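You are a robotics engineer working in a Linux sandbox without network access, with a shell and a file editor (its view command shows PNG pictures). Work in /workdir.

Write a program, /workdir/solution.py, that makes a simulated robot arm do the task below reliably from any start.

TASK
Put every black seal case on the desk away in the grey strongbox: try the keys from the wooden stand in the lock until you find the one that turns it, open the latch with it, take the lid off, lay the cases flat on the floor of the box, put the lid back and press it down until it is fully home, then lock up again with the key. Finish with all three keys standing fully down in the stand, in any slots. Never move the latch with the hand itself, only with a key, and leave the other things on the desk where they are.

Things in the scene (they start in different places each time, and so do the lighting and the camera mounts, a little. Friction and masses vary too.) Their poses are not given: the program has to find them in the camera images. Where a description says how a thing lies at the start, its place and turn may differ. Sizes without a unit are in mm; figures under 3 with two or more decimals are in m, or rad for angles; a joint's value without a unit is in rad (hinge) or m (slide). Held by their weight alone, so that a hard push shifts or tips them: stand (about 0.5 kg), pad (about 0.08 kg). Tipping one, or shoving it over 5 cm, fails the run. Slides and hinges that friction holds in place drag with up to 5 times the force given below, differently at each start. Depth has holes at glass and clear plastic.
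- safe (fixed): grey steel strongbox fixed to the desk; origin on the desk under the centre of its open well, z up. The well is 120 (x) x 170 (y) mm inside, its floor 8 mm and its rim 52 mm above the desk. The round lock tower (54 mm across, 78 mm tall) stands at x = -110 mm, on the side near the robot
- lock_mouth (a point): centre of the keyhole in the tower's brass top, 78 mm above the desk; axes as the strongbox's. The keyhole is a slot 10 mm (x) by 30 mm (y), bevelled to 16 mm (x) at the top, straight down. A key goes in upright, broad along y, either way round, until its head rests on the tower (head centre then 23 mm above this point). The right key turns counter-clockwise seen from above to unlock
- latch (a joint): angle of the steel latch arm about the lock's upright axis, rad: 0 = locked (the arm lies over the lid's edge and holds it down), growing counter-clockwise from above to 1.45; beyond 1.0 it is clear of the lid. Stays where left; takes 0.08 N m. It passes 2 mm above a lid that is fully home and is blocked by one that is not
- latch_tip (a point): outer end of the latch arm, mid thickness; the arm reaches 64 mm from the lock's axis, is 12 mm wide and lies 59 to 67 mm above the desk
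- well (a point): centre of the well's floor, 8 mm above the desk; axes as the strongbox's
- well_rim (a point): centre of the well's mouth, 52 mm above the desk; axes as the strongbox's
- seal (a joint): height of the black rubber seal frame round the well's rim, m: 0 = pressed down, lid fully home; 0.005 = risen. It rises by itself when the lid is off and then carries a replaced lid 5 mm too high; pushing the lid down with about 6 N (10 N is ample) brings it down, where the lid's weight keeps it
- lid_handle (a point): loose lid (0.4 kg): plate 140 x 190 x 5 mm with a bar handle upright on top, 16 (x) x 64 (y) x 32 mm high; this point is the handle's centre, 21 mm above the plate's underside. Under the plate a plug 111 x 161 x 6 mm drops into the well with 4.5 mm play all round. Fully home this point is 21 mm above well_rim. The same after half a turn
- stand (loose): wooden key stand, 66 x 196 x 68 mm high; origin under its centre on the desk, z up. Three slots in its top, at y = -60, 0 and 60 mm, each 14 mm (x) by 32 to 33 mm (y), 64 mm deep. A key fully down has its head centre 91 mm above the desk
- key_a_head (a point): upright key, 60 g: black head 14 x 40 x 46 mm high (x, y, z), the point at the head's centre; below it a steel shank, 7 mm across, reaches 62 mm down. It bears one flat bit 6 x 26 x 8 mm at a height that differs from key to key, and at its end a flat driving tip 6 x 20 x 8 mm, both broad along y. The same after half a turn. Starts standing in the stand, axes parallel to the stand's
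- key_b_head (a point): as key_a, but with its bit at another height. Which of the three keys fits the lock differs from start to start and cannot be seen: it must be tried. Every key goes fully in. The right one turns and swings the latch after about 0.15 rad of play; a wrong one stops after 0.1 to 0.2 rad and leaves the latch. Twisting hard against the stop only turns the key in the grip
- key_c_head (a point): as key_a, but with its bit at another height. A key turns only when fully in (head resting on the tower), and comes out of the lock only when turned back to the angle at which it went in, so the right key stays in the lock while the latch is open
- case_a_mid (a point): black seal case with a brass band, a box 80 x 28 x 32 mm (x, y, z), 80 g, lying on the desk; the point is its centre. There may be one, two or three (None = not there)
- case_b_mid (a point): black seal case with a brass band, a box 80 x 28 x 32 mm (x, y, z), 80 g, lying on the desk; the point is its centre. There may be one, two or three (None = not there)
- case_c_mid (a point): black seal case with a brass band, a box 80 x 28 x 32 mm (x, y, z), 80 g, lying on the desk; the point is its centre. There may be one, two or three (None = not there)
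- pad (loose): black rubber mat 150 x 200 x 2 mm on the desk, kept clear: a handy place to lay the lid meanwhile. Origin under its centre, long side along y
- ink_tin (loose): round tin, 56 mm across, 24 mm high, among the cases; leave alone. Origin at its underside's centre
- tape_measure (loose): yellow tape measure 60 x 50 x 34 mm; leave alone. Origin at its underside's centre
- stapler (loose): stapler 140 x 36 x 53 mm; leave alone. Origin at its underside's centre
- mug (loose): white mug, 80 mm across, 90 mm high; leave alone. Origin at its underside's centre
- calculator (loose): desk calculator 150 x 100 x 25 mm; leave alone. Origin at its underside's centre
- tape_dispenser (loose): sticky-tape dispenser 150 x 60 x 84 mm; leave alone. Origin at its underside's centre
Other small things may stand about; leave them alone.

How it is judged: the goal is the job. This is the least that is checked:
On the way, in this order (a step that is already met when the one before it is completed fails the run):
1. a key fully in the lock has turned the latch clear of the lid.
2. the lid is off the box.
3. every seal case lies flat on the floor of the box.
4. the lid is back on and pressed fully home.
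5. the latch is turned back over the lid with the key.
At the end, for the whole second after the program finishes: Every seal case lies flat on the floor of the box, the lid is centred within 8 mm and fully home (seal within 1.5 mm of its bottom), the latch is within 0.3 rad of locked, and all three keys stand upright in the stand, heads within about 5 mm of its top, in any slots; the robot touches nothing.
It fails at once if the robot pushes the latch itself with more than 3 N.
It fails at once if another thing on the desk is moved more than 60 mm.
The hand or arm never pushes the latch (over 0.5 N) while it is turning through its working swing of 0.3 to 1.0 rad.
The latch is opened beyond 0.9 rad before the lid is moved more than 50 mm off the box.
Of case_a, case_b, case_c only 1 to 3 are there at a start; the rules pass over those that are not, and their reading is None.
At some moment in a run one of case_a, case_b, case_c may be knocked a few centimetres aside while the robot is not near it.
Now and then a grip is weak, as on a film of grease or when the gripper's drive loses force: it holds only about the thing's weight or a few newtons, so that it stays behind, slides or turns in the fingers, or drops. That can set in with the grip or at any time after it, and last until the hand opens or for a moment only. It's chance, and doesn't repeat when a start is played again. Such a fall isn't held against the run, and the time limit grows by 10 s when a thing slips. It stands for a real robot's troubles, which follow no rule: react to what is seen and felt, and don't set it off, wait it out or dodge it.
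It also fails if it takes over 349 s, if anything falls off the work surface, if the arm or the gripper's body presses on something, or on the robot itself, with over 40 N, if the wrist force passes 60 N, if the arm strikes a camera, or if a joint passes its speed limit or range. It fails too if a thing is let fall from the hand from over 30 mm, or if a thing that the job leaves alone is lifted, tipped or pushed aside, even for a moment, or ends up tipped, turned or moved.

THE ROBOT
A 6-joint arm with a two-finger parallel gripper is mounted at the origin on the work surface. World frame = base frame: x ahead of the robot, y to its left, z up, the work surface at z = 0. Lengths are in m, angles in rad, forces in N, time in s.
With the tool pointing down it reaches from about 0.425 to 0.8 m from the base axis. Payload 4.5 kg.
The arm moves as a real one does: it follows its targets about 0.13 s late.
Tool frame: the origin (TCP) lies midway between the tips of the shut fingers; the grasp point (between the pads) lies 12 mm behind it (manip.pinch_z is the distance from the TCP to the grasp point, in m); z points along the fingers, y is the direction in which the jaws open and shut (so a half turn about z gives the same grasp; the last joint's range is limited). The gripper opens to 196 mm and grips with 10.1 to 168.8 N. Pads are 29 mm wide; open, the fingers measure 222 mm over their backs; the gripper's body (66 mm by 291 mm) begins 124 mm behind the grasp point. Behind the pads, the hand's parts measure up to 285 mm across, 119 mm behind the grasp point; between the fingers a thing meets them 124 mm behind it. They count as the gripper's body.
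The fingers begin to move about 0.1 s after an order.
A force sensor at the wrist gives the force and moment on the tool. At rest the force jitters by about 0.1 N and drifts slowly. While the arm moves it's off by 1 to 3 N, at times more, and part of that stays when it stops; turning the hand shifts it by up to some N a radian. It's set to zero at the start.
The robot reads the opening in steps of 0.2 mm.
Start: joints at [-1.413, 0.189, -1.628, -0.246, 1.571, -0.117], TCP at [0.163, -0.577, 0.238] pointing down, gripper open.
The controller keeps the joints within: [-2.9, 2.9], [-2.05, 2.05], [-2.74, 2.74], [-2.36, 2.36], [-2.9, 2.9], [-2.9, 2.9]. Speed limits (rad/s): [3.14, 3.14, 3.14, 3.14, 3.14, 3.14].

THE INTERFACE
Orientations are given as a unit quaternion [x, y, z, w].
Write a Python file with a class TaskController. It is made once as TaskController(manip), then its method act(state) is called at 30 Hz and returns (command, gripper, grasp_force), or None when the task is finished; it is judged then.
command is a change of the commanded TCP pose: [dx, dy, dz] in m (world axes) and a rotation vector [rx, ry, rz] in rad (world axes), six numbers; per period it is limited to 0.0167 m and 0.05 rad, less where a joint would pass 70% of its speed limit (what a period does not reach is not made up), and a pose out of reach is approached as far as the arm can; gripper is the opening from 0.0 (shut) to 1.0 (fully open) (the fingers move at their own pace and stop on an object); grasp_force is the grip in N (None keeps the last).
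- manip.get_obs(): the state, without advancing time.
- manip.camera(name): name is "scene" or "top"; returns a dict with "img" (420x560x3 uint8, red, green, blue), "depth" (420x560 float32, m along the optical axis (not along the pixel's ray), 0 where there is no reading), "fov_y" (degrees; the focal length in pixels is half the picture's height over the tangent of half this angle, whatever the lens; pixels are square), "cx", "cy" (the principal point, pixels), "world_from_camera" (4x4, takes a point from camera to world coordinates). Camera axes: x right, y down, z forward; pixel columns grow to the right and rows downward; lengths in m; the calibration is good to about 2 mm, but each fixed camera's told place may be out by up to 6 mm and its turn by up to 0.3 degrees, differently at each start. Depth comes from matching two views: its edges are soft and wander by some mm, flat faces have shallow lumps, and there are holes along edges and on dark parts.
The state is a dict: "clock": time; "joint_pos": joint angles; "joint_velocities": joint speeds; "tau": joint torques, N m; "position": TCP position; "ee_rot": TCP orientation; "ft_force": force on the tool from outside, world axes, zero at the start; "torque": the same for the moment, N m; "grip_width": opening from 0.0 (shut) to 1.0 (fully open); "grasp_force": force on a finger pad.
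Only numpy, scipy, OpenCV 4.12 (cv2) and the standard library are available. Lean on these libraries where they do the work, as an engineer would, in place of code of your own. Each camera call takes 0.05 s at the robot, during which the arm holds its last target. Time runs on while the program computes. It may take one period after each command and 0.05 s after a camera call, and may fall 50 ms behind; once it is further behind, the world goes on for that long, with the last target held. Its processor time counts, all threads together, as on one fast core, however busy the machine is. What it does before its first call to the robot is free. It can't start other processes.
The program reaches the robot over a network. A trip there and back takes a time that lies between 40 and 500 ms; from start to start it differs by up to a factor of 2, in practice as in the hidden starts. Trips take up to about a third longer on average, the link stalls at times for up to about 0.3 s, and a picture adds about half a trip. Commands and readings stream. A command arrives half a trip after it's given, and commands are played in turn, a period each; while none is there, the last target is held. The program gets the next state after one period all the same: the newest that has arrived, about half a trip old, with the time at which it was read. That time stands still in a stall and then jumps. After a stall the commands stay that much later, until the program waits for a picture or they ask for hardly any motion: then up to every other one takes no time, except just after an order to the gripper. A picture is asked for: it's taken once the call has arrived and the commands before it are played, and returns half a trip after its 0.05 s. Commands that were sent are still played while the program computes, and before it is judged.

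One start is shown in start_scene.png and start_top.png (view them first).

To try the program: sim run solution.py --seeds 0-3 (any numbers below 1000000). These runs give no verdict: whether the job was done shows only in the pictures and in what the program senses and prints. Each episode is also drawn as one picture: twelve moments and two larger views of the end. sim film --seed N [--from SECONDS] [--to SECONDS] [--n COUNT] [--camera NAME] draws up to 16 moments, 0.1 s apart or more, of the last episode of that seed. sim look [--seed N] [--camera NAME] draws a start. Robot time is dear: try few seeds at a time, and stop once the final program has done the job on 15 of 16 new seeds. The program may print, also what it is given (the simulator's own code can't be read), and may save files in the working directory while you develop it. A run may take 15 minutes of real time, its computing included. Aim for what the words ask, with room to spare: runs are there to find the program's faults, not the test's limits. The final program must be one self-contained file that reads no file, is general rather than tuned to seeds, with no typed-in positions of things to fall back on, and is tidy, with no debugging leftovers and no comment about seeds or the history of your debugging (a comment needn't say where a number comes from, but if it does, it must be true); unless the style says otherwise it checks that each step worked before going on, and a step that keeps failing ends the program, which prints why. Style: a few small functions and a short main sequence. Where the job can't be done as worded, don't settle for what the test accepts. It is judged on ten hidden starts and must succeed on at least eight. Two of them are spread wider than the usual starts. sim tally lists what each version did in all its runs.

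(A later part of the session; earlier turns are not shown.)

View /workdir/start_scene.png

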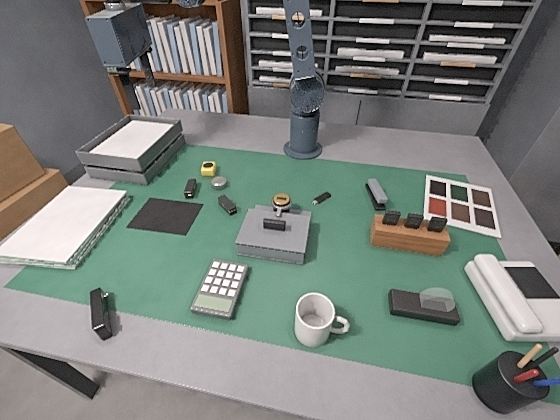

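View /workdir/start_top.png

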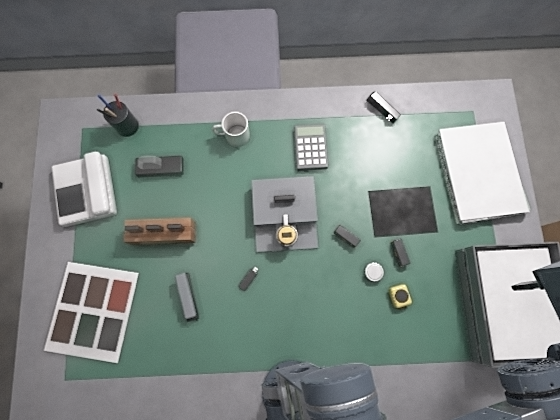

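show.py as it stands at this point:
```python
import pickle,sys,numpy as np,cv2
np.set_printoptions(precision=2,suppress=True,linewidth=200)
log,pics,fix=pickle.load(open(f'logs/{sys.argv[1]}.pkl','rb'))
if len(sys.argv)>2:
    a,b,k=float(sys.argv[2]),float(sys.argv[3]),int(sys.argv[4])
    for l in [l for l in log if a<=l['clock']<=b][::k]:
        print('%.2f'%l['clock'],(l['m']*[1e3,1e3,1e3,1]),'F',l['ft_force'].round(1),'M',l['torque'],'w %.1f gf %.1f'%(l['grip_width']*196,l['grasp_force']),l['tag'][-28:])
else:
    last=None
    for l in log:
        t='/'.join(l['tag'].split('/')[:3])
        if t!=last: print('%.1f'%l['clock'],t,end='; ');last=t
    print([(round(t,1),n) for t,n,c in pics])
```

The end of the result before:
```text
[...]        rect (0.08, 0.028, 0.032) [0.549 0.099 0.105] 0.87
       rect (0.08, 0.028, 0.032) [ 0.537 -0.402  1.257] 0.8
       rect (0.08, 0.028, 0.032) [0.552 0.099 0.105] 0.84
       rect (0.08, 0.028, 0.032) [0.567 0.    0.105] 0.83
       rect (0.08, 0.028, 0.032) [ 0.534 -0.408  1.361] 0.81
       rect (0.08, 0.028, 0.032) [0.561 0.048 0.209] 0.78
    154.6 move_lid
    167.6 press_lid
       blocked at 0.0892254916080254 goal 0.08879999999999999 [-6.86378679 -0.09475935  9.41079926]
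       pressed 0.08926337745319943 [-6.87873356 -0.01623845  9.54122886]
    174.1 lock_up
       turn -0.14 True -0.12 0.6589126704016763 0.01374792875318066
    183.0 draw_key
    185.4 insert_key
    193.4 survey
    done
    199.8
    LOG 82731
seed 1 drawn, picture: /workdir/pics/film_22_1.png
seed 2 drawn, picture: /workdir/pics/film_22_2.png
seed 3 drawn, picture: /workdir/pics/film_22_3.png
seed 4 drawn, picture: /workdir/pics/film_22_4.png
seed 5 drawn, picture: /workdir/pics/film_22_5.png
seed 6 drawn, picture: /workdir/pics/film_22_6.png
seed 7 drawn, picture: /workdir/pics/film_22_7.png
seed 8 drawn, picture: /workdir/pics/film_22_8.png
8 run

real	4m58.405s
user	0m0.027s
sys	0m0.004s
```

```bash
cd /workdir; cat > weak.py <<'E'
import pickle,sys,numpy as np
for k in sys.argv[1:]:
    log,pics,fix=pickle.load(open(f'logs/{k}.pkl','rb'))
    on=False; n=0; out=[]
    for i,l in enumerate(log):
        held=l['w']==0 and all(x['w']==0 for x in log[max(0,i-20):i]) and 'feel' not in l['tag']
        weak=held and l['grasp_force']<.6*min(x['f'] for x in log[max(0,i-20):i+1])
        if weak and not on: a=i
        if on and (not weak or i==len(log)-1):
            print(k,'weak %.1f-%.1f'%(log[a]['clock'],l['clock']),log[a]['tag'],'gf',np.round([x['grasp_force'] for x in log[a:i:max(1,(i-a)//8)]],1),'w',np.round([x['grip_width']*196 for x in log[a:i:max(1,(i-a)//8)]],1))
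        on=weak
E
python3 weak.py $(ls logs | sed s/.pkl//); echo lid; python3 show.py 50778 46.5 50.5 4; echo case; python3 show.py 47574 106 112 5
```

```bash
cd /workdir; python3 show.py 62207 | tr ';' '\n' | grep -A1 turn_key;  python3 show.py 75237 132.5 135 3; echo; python3 show.py 51834 121 125 3; python3 show.py 82731 178 183 5
```

View /workdir/pics/film_22_1.png

View /workdir/pics/film_22_7.png

```text
47574 weak 108.6-111.5 stow_cases/travel/move gf [2.4 0.  0.  0.  0.  0.  0.  0.  0. ] w [27.9  5.9  0.5  0.5  0.5  0.5  0.5  0.5  0.5]
50778 weak 47.6-50.5 move_lid/slide/creep gf [9. 9. 9. 9. 0. 0. 0. 0. 0.] w [15.9 15.9 15.9 15.9  0.5  0.5  0.5  0.5  0.5]
51834 weak 113.1-118.1 press_lid/close/wait gf [0.  0.  0.  2.2 2.6 2.7 3.7 3.8 3.8] w [0.5 0.5 0.5 0.5 0.5 0.5 0.5 0.5 0.5]
60731 weak 136.4-141.4 press_lid/close/wait gf [0.  0.  0.  0.  2.5 2.5 4.8 5.3 5.3] w [0.5 0.5 0.5 0.5 0.5 0.5 0.5 0.5 0.5]
62207 weak 46.7-48.5 unlock/turn_key/creep gf [2.  1.9 1.9 1.9 1.9 1.9 1.9 1.9 1.9] w [13.9 13.9 13.9 15.  17.7 20.2 17.  13.9 13.9]
62207 weak 73.1-75.2 unlock/turn_key/creep gf [13.8 13.6 13.6 13.6 13.6 13.6 13.6 13.6 13.6] w [13.9 13.9 13.9 14.6 17.  17.1 15.5 13.9 13.9]
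75237 weak 70.2-70.8 unlock/turn_key/creep gf [10.8  5.2  5.   4.9  4.9  4.9  4.9  5.   4.9] w [13.9 13.9 13.9 13.9 13.9 13.9 13.9 13.9 14.5]
75237 weak 123.7-128.7 press_lid/close/wait gf [0.  0.  0.  0.  2.4 2.5 4.6 5.1 5.1] w [0.5 0.5 0.5 0.5 0.5 0.5 0.5 0.5 0.5]
75237 weak 133.5-134.7 lock_up/turn_key/creep gf [3.4 3.2 3.2 3.2 3.2 3.2 3.2 3.2 3.2] w [14.1 14.1 13.9 13.9 13.9 13.9 13.9 14.1 15.7]
82731 weak 126.3-126.4 stow_cases/slide/creep gf [8.6 6.9] w [27.9 27.9]
82731 weak 169.1-174.1 press_lid/close/wait gf [0.  0.  0.  0.  2.5 2.6 3.9 4.8 4.8] w [0.5 0.5 0.5 0.5 0.5 0.5 0.5 0.5 0.5]
87898 weak 30.3-30.5 unlock/draw_key/slide/creep gf [6.8 5.6 5.3 5.3] w [13.9 13.9 13.9 13.9]
lid
46.50 [566.07  46.92  91.39  -1.34] F [-0.7  0.4  0.6] M [0.01 0.02 0.01] w 40.0 gf 0.0 move_lid/take/move
46.63 [565.87  46.93  76.12  -1.34] F [-0.1 -0.3 -0.8] M [0.01 0.02 0.01] w 40.0 gf 0.0 move_lid/take/move
46.77 [565.76  46.94  66.7   -1.34] F [-0.1 -0.4 -0.8] M [0.01 0.02 0.  ] w 40.0 gf 0.0 move_lid/take/move/wait
46.90 [566.02  46.9   64.42  -1.34] F [0. 0. 0.] M [ 0.01  0.01 -0.  ] w 40.0 gf 0.0 move_lid/take/close/wait
47.03 [566.24  46.9   64.39  -1.34] F [-0.   0.   0.4] M [0.   0.01 0.  ] w 40.0 gf 0.0 move_lid/take/close/wait
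47.17 [566.2   46.94  64.35  -1.34] F [ 0.  -0.   0.3] M [ 0.    0.02 -0.01] w 26.2 gf 0.0 move_lid/take/close/wait
47.30 [566.15  46.9   64.26  -1.34] F [-0.3 -0.   0.8] M [ 0.03  0.09 -0.03] w 15.9 gf 15.0 move_lid/take/close/wait
47.43 [566.17  46.88  64.29  -1.34] F [0.  0.1 0.5] M [ 0.03 -0.01 -0.09] w 15.9 gf 9.5 move_lid/slide/creep
47.57 [566.16  46.94  64.24  -1.34] F [ 0.  -0.1  0.8] M [ 0.01 -0.02 -0.08] w 15.9 gf 9.0 move_lid/slide/creep
47.70 [565.41  46.92  64.66  -1.34] F [ 1.1  0.3 -1.1] M [ 0.12 -0.45 -0.  ] w 15.9 gf 9.0 move_lid/slide/creep
47.83 [565.4   46.93  67.4   -1.34] F [-0.5 -0.1 -0.3] M [-0.    0.05 -0.  ] w 15.9 gf 9.0 move_lid/slide/creep
47.97 [565.43  46.91  70.37  -1.34] F [-1.5 -0.4 -0.7] M [-0.07  0.37  0.01] w 15.9 gf 9.0 move_lid/slide/creep
48.10 [565.7   46.92  73.41  -1.34] F [-1.4 -0.6 -0.5] M [-0.09  0.41 -0.01] w 15.9 gf 9.0 move_lid/slide/creep
48.23 [565.88  46.92  76.28  -1.34] F [-1.4 -0.4 -0.6] M [-0.09  0.43  0.  ] w 15.9 gf 9.0 move_lid/slide/creep
48.37 [566.07  46.91  78.64  -1.34] F [-1.5 -0.2 -0.3] M [-0.07  0.43 -0.  ] w 15.9 gf 9.0 move_lid/travel/move
48.50 [566.08  46.94  79.55  -1.34] F [ 0.5  0.1 -1.7] M [ 0.04 -0.14  0.01] w 15.9 gf 9.0 move_lid/travel/move
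48.63 [565.98  46.99  88.2   -1.34] F [ 1.2 -0.7 -4.1] M [ 0.13 -0.98  0.02] w 14.6 gf 2.6 move_lid/travel/move
48.77 [566.24  46.96 108.37  -1.34] F [ 0.8  0.2 -0.4] M [ 0.01  0.03 -0.01] w 0.9 gf 0.0 move_lid/travel/move
48.90 [566.75  46.92 132.45  -1.34] F [ 0.1 -0.3  1.2] M [-0.    0.03  0.01] w 0.5 gf 0.0 move_lid/travel/move
49.03 [567.07  46.92 150.38  -1.34] F [ 0.1 -0.3  2.6] M [0.   0.02 0.  ] w 0.5 gf 0.0 move_lid/travel/move
49.17 [567.47  44.76 155.19  -1.34] F [-1.1  1.5 -0. ] M [ 0.2   0.17 -0.  ] w 0.5 gf 0.0 move_lid/travel/move
49.30 [572.37  30.25 155.9   -1.35] F [-0.1  1.4  0.7] M [ 0.21  0.09 -0.01] w 0.5 gf 0.0 move_lid/travel/move
49.43 [580.82   2.56 155.67  -1.38] F [-0.3  1.2 -0.3] M [0.18 0.03 0.01] w 0.5 gf 0.0 move_lid/travel/move
49.57 [590.17 -35.26 155.64  -1.4 ] F [-0.3  1.3  0.7] M [ 0.1  -0.02  0.01] w 0.5 gf 0.0 move_lid/travel/move
49.70 [597.76 -80.1  155.66  -1.44] F [ 0.8 -0.7 -0.6] M [ 0.06 -0.03 -0.  ] w 0.5 gf 0.0 move_lid/travel/move
49.83 [ 601.98 -127.92  155.64   -1.47] F [ 0.8 -0.2 -0.1] M [-0.01 -0.04 -0.  ] w 0.5 gf 0.0 move_lid/travel/move
49.97 [ 602.37 -174.09  155.61   -1.5 ] F [-0.4 -0.8  1.2] M [-0.08 -0.02 -0.  ] w 0.5 gf 0.0 move_lid/travel/move
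50.10 [ 599.88 -213.77  155.57   -1.53] F [ 0.5 -1.4  0.1] M [-0.17  0.   -0.01] w 0.5 gf 0.0 move_lid/travel/move
50.23 [ 596.52 -241.95  155.53   -1.55] F [-0.4 -2.7  0.1] M [-0.24  0.03 -0.  ] w 0.5 gf 0.0 move_lid/travel/move/wait
50.37 [ 594.59 -254.17  155.31   -1.55] F [-0.7 -1.7  0.4] M [-0.17  0.03  0.  ] w 0.5 gf 0.0 move_lid/travel/move/wait
case
106.03 [ 493.09 -452.96  155.27   -1.03] F [-0.3 -0.2 -0.3] M [ 0.    0.02 -0.  ] w 50.0 gf 0.0 stow_cases/take/open/wait
106.19 [ 493.17 -452.9   155.25   -1.03] F [-0.3 -0.2 -0.4] M [0.01 0.02 0.  ] w 50.9 gf 0.0 stow_cases/take/open/wait
106.36 [ 493.26 -452.82  155.19   -1.03] F [-0.2 -0.1 -0.3] M [ 0.01  0.03 -0.01] w 52.0 gf 0.0 stow_cases/take/move
106.53 [ 493.83 -453.41  153.32   -1.03] F [-0.3 -0.1  0.6] M [ 0.    0.01 -0.01] w 52.0 gf 0.0 stow_cases/take/move
106.69 [ 493.56 -453.01  142.14   -1.03] F [-0.1 -0.1  0.1] M [ 0.01  0.01 -0.  ] w 52.0 gf 0.0 stow_cases/take/move
106.86 [ 493.38 -452.86  124.55   -1.03] F [0.2 0.3 0.1] M [ 0.01  0.   -0.01] w 52.0 gf 0.0 stow_cases/take/move
107.03 [ 493.39 -452.8   102.95   -1.03] F [-0.  -0.6 -0.1] M [ 0.01  0.   -0.  ] w 52.0 gf 0.0 stow_cases/take/move
107.19 [ 493.3  -452.7    79.24   -1.03] F [0.1 0.  0. ] M [ 0.    0.01 -0.01] w 52.0 gf 0.0 stow_cases/take/move
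107.36 [ 493.24 -452.62   55.95   -1.03] F [-0.3  0.3 -0.4] M [0.01 0.01 0.01] w 52.0 gf 0.0 stow_cases/take/move
107.53 [ 493.16 -452.57   35.43   -1.03] F [0.2 0.1 0. ] M [ 0.01  0.01 -0.  ] w 52.0 gf 0.0 stow_cases/take/move
107.69 [ 493.16 -452.54   20.1    -1.03] F [-0.  -0.3 -1. ] M [ 0.01  0.01 -0.01] w 52.0 gf 0.0 stow_cases/take/move
107.86 [ 493.14 -452.57   12.26   -1.03] F [-0.3  0.1 -1.1] M [0.01 0.02 0.  ] w 52.0 gf 0.0 stow_cases/take/move/wait
108.03 [ 493.4  -452.83   11.43   -1.03] F [-0.3 -0.1 -0.4] M [0.01 0.01 0.01] w 52.0 gf 0.0 stow_cases/take/close/wait
108.19 [ 493.43 -452.87   11.42   -1.03] F [-0.2 -0.1 -0.3] M [0.02 0.03 0.  ] w 45.9 gf 0.0 stow_cases/take/close/wait
108.36 [ 493.38 -452.77   11.27   -1.03] F [-0.2 -0.  -0.1] M [0.03 0.01 0.01] w 28.0 gf 14.9 stow_cases/take/close/wait
108.53 [ 493.4  -452.73   11.28   -1.03] F [-0.2 -0.2 -0. ] M [-0.   -0.02 -0.01] w 27.9 gf 3.9 stow_cases/travel/move
108.69 [ 493.05 -452.37   11.35   -1.03] F [ 0.5 -0.6 -2.1] M [-0.04 -0.07  0.  ] w 27.9 gf 2.4 stow_cases/travel/move
108.86 [ 492.33 -451.55   28.25   -1.03] F [-0.3 -0.2 -2.5] M [-0.01  0.02 -0.  ] w 27.9 gf 2.4 stow_cases/travel/move
109.03 [ 492.97 -452.3    66.36   -1.03] F [ 0.7 -0.3 -1.4] M [ 0.01  0.02 -0.  ] w 1.4 gf 0.0 stow_cases/travel/move
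109.19 [ 493.41 -452.79  109.85   -1.03] F [-0.9 -0.6  0.9] M [ 0.    0.01 -0.  ] w 0.5 gf 0.0 stow_cases/travel/move
109.35 [ 493.59 -453.02  142.15   -1.03] F [ 0.  -0.1  1.6] M [ 0.    0.02 -0.  ] w 0.5 gf 0.0 stow_cases/travel/move
109.53 [ 494.24 -451.2   153.78   -1.03] F [-1.7 -0.6 -0.9] M [-0.05  0.17 -0.01] w 0.5 gf 0.0 stow_cases/travel/move
109.69 [ 501.69 -437.29  154.46   -1.  ] F [-1.5 -2.  -0.2] M [-0.14  0.1  -0.  ] w 0.5 gf 0.0 stow_cases/travel/move
109.86 [ 516.86 -408.35  154.77   -0.94] F [-1.6 -1.  -0.5] M [-0.11  0.05 -0.  ] w 0.5 gf 0.0 stow_cases/travel/move
110.03 [ 535.26 -366.92  154.82   -0.86] F [ 0.9 -0.9 -0.8] M [-0.09  0.01 -0.01] w 0.5 gf 0.0 stow_cases/travel/move
110.19 [ 553.29 -315.98  154.88   -0.76] F [ 0.5 -0.4 -0. ] M [-0.05 -0.01 -0.01] w 0.5 gf 0.0 stow_cases/travel/move
110.36 [ 567.73 -259.13  154.89   -0.65] F [-0.1 -0.5 -0.1] M [-0.01 -0.02 -0.  ] w 0.5 gf 0.0 stow_cases/travel/move
110.53 [ 576.75 -200.36  154.93   -0.53] F [-0.9  0.1 -0.2] M [ 0.03 -0.04 -0.01] w 0.5 gf 0.0 stow_cases/travel/move
110.69 [ 579.8  -143.8   154.96   -0.42] F [-0.5 -0.1  0.1] M [ 0.07 -0.03  0.  ] w 0.5 gf 0.0 stow_cases/travel/move
110.86 [577.93 -93.21 155.02  -0.32] F [ 0.1  1.  -0.6] M [ 0.1  -0.    0.01] w 0.5 gf 0.0 stow_cases/travel/move
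111.03 [572.95 -51.93 154.96  -0.23] F [-1.   1.5 -0.1] M [ 0.14  0.03 -0.  ] w 0.5 gf 0.0 stow_cases/travel/move
111.19 [567.66 -22.96 155.02  -0.17] F [-1.4  1.2 -0.4] M [0.16 0.06 0.01] w 0.5 gf 0.0 stow_cases/travel/move
111.36 [564.56  -9.03 155.08  -0.14] F [-1.   1.1 -0.8] M [0.14 0.07 0.01] w 0.5 gf 0.0 stow_cases/travel/move/wait
```

```text
 46.6 unlock/turn_key/creep
 47.4 unlock/move
--
 73.1 unlock/turn_key/creep
 74.1 unlock/move
--
 100.1 unlock/turn_key/creep
 100.8 unlock/move
132.53 [438.91 -15.07  95.67  -0.01] F [-0.4  0.2 -1.3] M [0.02 0.03 0.01] w 38.0 gf 0.0 lock_up/take/move/wait
132.62 [438.76 -15.02  90.02  -0.01] F [-0.2  0.4 -1.2] M [0.03 0.02 0.01] w 38.0 gf 0.0 lock_up/take/move/wait
132.72 [439.08 -15.11  88.68  -0.01] F [-0.3  0.4 -0.3] M [0.02 0.01 0.01] w 38.0 gf 0.0 lock_up/take/move/wait
132.82 [439.28 -15.14  88.47  -0.01] F [-0.2  0.4  0. ] M [0.02 0.01 0.  ] w 38.0 gf 0.0 lock_up/take/close/wait
132.93 [439.35 -15.16  88.44  -0.01] F [-0.3  0.4  0.1] M [ 0.01  0.01 -0.01] w 38.0 gf 0.0 lock_up/take/close/wait
133.03 [439.32 -15.16  88.35  -0.01] F [-0.4  0.5 -0. ] M [0.03 0.02 0.01] w 38.0 gf 0.0 lock_up/take/close/wait
133.12 [439.28 -15.13  88.27  -0.01] F [-0.5  0.5  0.1] M [0.02 0.03 0.  ] w 29.1 gf 0.0 lock_up/take/close/wait
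133.22 [439.25 -15.13  88.22  -0.01] F [-0.9  1.   1.5] M [ 0.33  0.17 -0.09] w 13.7 gf 44.7 lock_up/take/close/wait
133.32 [439.27 -15.11  88.23  -0.01] F [-0.6  1.2  0.7] M [ 0.31  0.09 -0.11] w 13.7 gf 44.7 lock_up/take/close/wait
133.43 [439.26 -15.06  88.22  -0.01] F [-0.3  1.3  0.4] M [ 0.39 -0.02 -0.12] w 13.9 gf 10.8 lock_up/turn_key/creep
133.53 [439.23 -15.07  88.16  -0.01] F [-0.1  0.6  0.4] M [ 0.09 -0.01 -0.07] w 14.1 gf 3.3 lock_up/turn_key/creep
133.62 [439.22 -15.06  88.12  -0.01] F [-0.2  0.7  0.2] M [ 0.11  0.01 -0.05] w 14.1 gf 3.2 lock_up/turn_key/creep
133.72 [439.26 -15.1   88.18  -0.04] F [-0.3  1.3 -0.2] M [ 0.18 -0.02  0.  ] w 13.9 gf 3.2 lock_up/turn_key/creep
133.82 [439.24 -15.09  88.15  -0.09] F [-0.2  0.6 -0.4] M [0.02 0.03 0.01] w 13.9 gf 3.2 lock_up/turn_key/creep
133.93 [439.24 -15.07  88.15  -0.14] F [-0.1  0.4 -0.1] M [0.03 0.03 0.01] w 13.9 gf 3.2 lock_up/turn_key/creep
134.03 [439.24 -15.11  88.16  -0.19] F [0.2 0.5 0.1] M [ 0.02  0.04 -0.  ] w 13.9 gf 3.2 lock_up/turn_key/creep
134.12 [439.27 -15.09  88.17  -0.24] F [-0.   0.5  0.3] M [0.03 0.03 0.  ] w 13.9 gf 3.2 lock_up/turn_key/creep
134.22 [439.25 -15.1   88.17  -0.29] F [ 0.   0.4 -0. ] M [0.02 0.02 0.01] w 13.9 gf 3.2 lock_up/turn_key/creep
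134.32 [439.2  -15.08  88.11  -0.34] F [-0.   1.3  0.1] M [ 0.23 -0.06  0.01] w 13.9 gf 3.2 lock_up/turn_key/creep
134.43 [439.24 -15.09  88.15  -0.39] F [ 0.1  1.3 -0. ] M [ 0.25 -0.07  0.07] w 14.1 gf 3.2 lock_up/turn_key/creep
134.53 [439.23 -15.07  88.15  -0.44] F [0.  0.7 0.3] M [ 0.18 -0.04  0.09] w 15.2 gf 3.2 lock_up/turn_key/creep
134.62 [439.2  -15.09  88.1   -0.49] F [-0.1  1.1  0.2] M [ 0.16 -0.03  0.09] w 16.6 gf 3.2 lock_up/turn_key/creep

121.03 [475.71  34.14 155.07  -0.26] F [ 1.2 -0.5 -0.1] M [ 0.01 -0.02  0.02] w 38.4 gf 0.0 lock_up/take/move
121.12 [475.72  34.13 155.1   -0.26] F [ 1.2 -0.5  0.1] M [-0.01 -0.03  0.01] w 38.0 gf 0.0 lock_up/take/move
121.22 [475.88  34.15 154.63  -0.26] F [ 1.1 -0.6  1.2] M [0.   0.   0.02] w 38.0 gf 0.0 lock_up/take/move
121.33 [476.3   34.11 149.89  -0.26] F [ 1.3 -0.9  1.4] M [-0.01 -0.01  0.02] w 38.0 gf 0.0 lock_up/take/move
121.42 [476.15  34.13 140.05  -0.26] F [ 1.1 -0.9  0.9] M [ 0.   -0.01  0.01] w 38.0 gf 0.0 lock_up/take/move
121.53 [476.02  34.13 127.55  -0.26] F [ 1.5 -0.3 -0.1] M [ 0.   -0.02  0.01] w 38.0 gf 0.0 lock_up/take/move
121.62 [475.91  34.16 114.27  -0.26] F [ 1.2 -1.3 -0.4] M [ 0.   -0.02  0.01] w 38.0 gf 0.0 lock_up/take/move
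121.72 [475.7   34.14 102.16  -0.26] F [ 1.2 -0.7 -0.6] M [ 0.   -0.02  0.01] w 38.0 gf 0.0 lock_up/take/move/wait
121.83 [475.48  34.16  93.26  -0.26] F [ 1.  -0.4 -1.1] M [ 0.01 -0.01  0.01] w 38.0 gf 0.0 lock_up/take/move/wait
121.92 [475.43  34.19  89.28  -0.26] F [ 1.  -0.5 -0.8] M [-0.   -0.01  0.02] w 38.0 gf 0.0 lock_up/take/move/wait
122.03 [475.83  34.14  88.67  -0.26] F [ 1.1 -0.6  0. ] M [-0.01 -0.01  0.01] w 38.0 gf 0.0 lock_up/take/move/wait
122.12 [475.92  34.14  88.51  -0.26] F [ 1.  -0.6  0.2] M [-0.01 -0.    0.01] w 38.0 gf 0.0 lock_up/take/move/wait
122.22 [475.91  34.14  88.43  -0.26] F [ 1.  -0.6  0.2] M [-0.01 -0.02  0.02] w 38.0 gf 0.0 lock_up/take/close/wait
122.33 [475.84  34.17  88.32  -0.26] F [ 1.  -0.6  0.2] M [ 0.   -0.01  0.01] w 38.0 gf 0.0 lock_up/take/close/wait
122.42 [475.79  34.12  88.22  -0.26] F [ 1.  -0.6  0.2] M [-0.   -0.01  0.02] w 29.1 gf 0.0 lock_up/take/close/wait
122.53 [475.76  34.25  88.18  -0.26] F [-1.1  1.2  2.9] M [ 0.62  0.61 -0.25] w 13.9 gf 44.1 lock_up/take/close/wait
122.62 [475.8   34.23  88.2   -0.26] F [-0.9  1.   2.8] M [ 0.57  0.55 -0.24] w 13.9 gf 44.0 lock_up/take/close/wait
122.72 [475.77  34.23  88.2   -0.26] F [-0.8  1.   2.8] M [ 0.56  0.55 -0.24] w 13.9 gf 44.0 lock_up/turn_key/creep
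122.83 [475.78  34.26  88.2   -0.26] F [-0.9  1.   2.8] M [ 0.57  0.55 -0.24] w 13.9 gf 44.0 lock_up/turn_key/creep
122.92 [475.78  34.26  88.2   -0.27] F [0.2 1.2 2.1] M [ 0.59  0.26 -0.12] w 13.9 gf 44.0 lock_up/turn_key/creep
123.03 [475.81  34.26  88.23  -0.31] F [ 1.  -0.3  0.8] M [ 0.25 -0.01  0.  ] w 13.7 gf 44.5 lock_up/turn_key/creep
123.12 [475.84  34.17  88.24  -0.36] F [ 0.2 -1.   1.6] M [-0.09  0.16  0.03] w 13.7 gf 44.5 lock_up/turn_key/creep
123.22 [475.82  34.1   88.2   -0.41] F [ 0.5 -0.8  2. ] M [-0.11  0.13  0.02] w 13.7 gf 44.5 lock_up/turn_key/creep
123.33 [475.86  34.08  88.25  -0.46] F [ 0.8 -1.1  2.2] M [-0.11  0.14  0.03] w 13.7 gf 44.5 lock_up/turn_key/creep
123.42 [475.82  34.1   88.21  -0.51] F [ 0.5 -1.3  1.9] M [-0.12  0.14  0.02] w 13.7 gf 44.5 lock_up/turn_key/creep
123.53 [475.83  34.1   88.22  -0.56] F [ 0.2 -1.   2.1] M [-0.11  0.15  0.03] w 13.7 gf 44.5 lock_up/turn_key/creep
123.62 [475.9   34.08  88.27  -0.61] F [ 0.3 -1.1  2.2] M [-0.07  0.14  0.01] w 13.7 gf 44.5 lock_up/turn_key/creep
123.72 [475.92  34.13  88.28  -0.66] F [1.3 0.3 1. ] M [ 0.55 -0.3   0.08] w 13.7 gf 44.5 lock_up/turn_key/creep
123.83 [475.9   34.19  88.25  -0.71] F [2.2 1.  0.5] M [ 0.54 -0.44  0.41] w 13.7 gf 44.9 lock_up/turn_key/creep
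123.92 [475.89  34.24  88.25  -0.76] F [0.8 1.2 0.4] M [ 0.61 -0.16  0.41] w 13.7 gf 44.9 lock_up/turn_key/creep
123.98 [475.93  34.2   88.27  -0.79] F [0.9 1.2 0.2] M [ 0.57 -0.11  0.41] w 13.7 gf 44.9 lock_up/turn_key/creep
124.12 [475.92  34.19  88.27  -0.85] F [0.6 0.9 0.7] M [0.51 0.02 0.39] w 13.7 gf 44.9 lock_up/turn_key/creep
124.22 [475.95  34.16  88.3   -0.88] F [0.1 0.7 0.8] M [0.48 0.07 0.41] w 13.7 gf 44.8 lock_up/turn_key/creep
124.33 [475.93  34.17  88.29  -0.92] F [-0.3  0.8  0.9] M [0.45 0.16 0.42] w 13.7 gf 44.8 lock_up/turn_key/creep
124.42 [475.9   34.19  88.26  -0.96] F [0.  0.6 1.1] M [0.42 0.24 0.42] w 13.7 gf 44.8 lock_up/turn_key/creep
124.53 [475.92  34.17  88.26  -1.01] F [-0.6  0.8  1.1] M [0.37 0.35 0.41] w 13.7 gf 44.8 lock_up/turn_key/creep
124.62 [475.9   34.19  88.28  -1.06] F [-1.1  0.5  1.2] M [0.32 0.46 0.42] w 13.7 gf 44.8 lock_up/turn_key/creep
124.72 [475.92  34.15  88.28  -1.11] F [-1.6  0.5  2. ] M [0.31 0.58 0.4 ] w 13.7 gf 44.8 lock_up/turn_key/creep
124.83 [475.91  34.19  88.28  -1.16] F [-1.6  0.5  2.2] M [0.28 0.69 0.4 ] w 13.7 gf 44.9 lock_up/turn_key/creep
178.01 [449.43  33.65  90.05   0.09] F [ 2.4 -0.  -1.4] M [ 0.03  0.02 -0.02] w 38.0 gf 0.0 lock_up/take/move/wait
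178.17 [449.92  33.65  88.58   0.09] F [ 2.5 -0.2 -0.2] M [ 0.02  0.   -0.01] w 38.0 gf 0.0 lock_up/take/move/wait
178.34 [449.98  33.61  88.38   0.09] F [ 2.5 -0.1 -0.2] M [ 0.02  0.01 -0.02] w 38.0 gf 0.0 lock_up/take/close/wait
178.51 [449.92  33.61  88.28   0.09] F [ 2.5 -0.2 -0.3] M [ 0.    0.01 -0.01] w 37.7 gf 0.0 lock_up/take/close/wait
178.67 [449.87  33.67  88.2    0.09] F [-0.3  0.7  2.6] M [ 0.4   0.8  -0.29] w 14.1 gf 43.9 lock_up/take/close/wait
178.83 [449.87  33.67  88.2    0.09] F [1.6 0.9 1.7] M [ 0.37  0.34 -0.26] w 14.1 gf 43.9 lock_up/take/close/wait
179.01 [449.91  33.67  88.22   0.09] F [1.5 0.8 1.7] M [ 0.38  0.35 -0.26] w 14.1 gf 43.9 lock_up/turn_key/creep
179.18 [449.9   33.63  88.21   0.06] F [1.9 0.8 1.6] M [ 0.36  0.28 -0.09] w 13.7 gf 44.5 lock_up/turn_key/creep
179.34 [449.95  33.61  88.25  -0.02] F [ 2.2 -0.7  0.4] M [-0.05  0.05 -0.02] w 13.7 gf 44.5 lock_up/turn_key/creep
179.51 [449.91  33.61  88.22  -0.1 ] F [ 2.  -0.9  0.6] M [-0.07  0.07 -0.01] w 13.7 gf 44.5 lock_up/turn_key/creep
179.68 [449.93  33.64  88.22  -0.19] F [ 2.  -0.8  1.4] M [-0.09  0.09 -0.01] w 13.7 gf 44.5 lock_up/turn_key/creep
179.83 [449.96  33.64  88.27  -0.27] F [1.9 0.4 1.2] M [0.28 0.03 0.01] w 13.7 gf 44.5 lock_up/turn_key/creep
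180.01 [450.03  33.84  88.31  -0.35] F [2.5 1.2 0.8] M [ 0.75 -0.19  0.38] w 13.7 gf 44.9 lock_up/turn_key/creep
180.18 [450.02  33.84  88.28  -0.44] F [1.8 1.3 0.7] M [ 0.72 -0.05  0.4 ] w 13.7 gf 44.9 lock_up/turn_key/creep
180.34 [449.97  33.87  88.26  -0.52] F [1.2 1.  0.3] M [ 0.63 -0.01  0.39] w 13.7 gf 44.9 lock_up/turn_key/creep
180.50 [449.97  33.81  88.25  -0.6 ] F [1.1 0.6 0.8] M [0.56 0.04 0.4 ] w 13.7 gf 44.9 lock_up/turn_key/creep
180.68 [449.96  33.84  88.23  -0.69] F [0.8 0.5 1.2] M [0.48 0.1  0.39] w 13.7 gf 44.9 lock_up/turn_key/creep
180.83 [449.99  33.84  88.28  -0.77] F [0.6 0.7 1.5] M [0.42 0.18 0.4 ] w 13.7 gf 44.9 lock_up/turn_key/creep
181.01 [450.    33.85  88.26  -0.85] F [0.4 0.  1.5] M [0.37 0.26 0.4 ] w 13.7 gf 44.9 lock_up/turn_key/creep
181.18 [450.02  33.83  88.31  -0.94] F [-0.3 -0.3  2.2] M [0.31 0.36 0.4 ] w 13.7 gf 44.9 lock_up/turn_key/creep
181.34 [450.01  33.87  88.3   -1.02] F [-0.9 -0.2  2.5] M [0.26 0.45 0.41] w 13.7 gf 44.9 lock_up/turn_key/creep
181.51 [449.97  33.83  88.24  -1.1 ] F [-0.9  0.9  1.7] M [0.5  0.54 0.41] w 13.7 gf 45.0 lock_up/turn_key/creep
181.68 [450.    33.86  88.26  -1.19] F [-1.3  0.1  2.5] M [0.42 0.63 0.41] w 13.7 gf 45.0 lock_up/turn_key/creep
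181.84 [449.97  33.84  88.26  -1.27] F [-1.7  0.5  2.7] M [0.4  0.71 0.4 ] w 13.7 gf 45.0 lock_up/turn_key/creep
182.01 [449.97  33.84  88.25  -1.35] F [-1.9  0.2  2.9] M [0.38 0.81 0.42] w 13.7 gf 45.0 lock_up/turn_key/creep
182.18 [449.96  33.85  88.24  -1.44] F [-2.6  0.4  3.1] M [0.36 0.89 0.41] w 13.7 gf 45.0 lock_up/turn_key/creep
182.33 [450.    33.83  88.27  -1.52] F [-3.   0.6  3.2] M [0.33 0.98 0.4 ] w 13.7 gf 45.0 lock_up/turn_key/creep
182.51 [449.97  33.82  88.25  -1.56] F [-3.2  0.5  3.4] M [0.33 1.04 0.4 ] w 13.7 gf 45.0 lock_up/move
182.68 [449.99  33.86  88.27  -1.56] F [-2.3  0.8  2.6] M [0.44 0.72 0.25] w 13.7 gf 45.0 lock_up/move/wait
182.84 [450.01  33.59  88.31  -1.47] F [0.2 0.1 2.2] M [ 0.11 -0.17  0.01] w 13.7 gf 44.9 lock_up/move/wait
```

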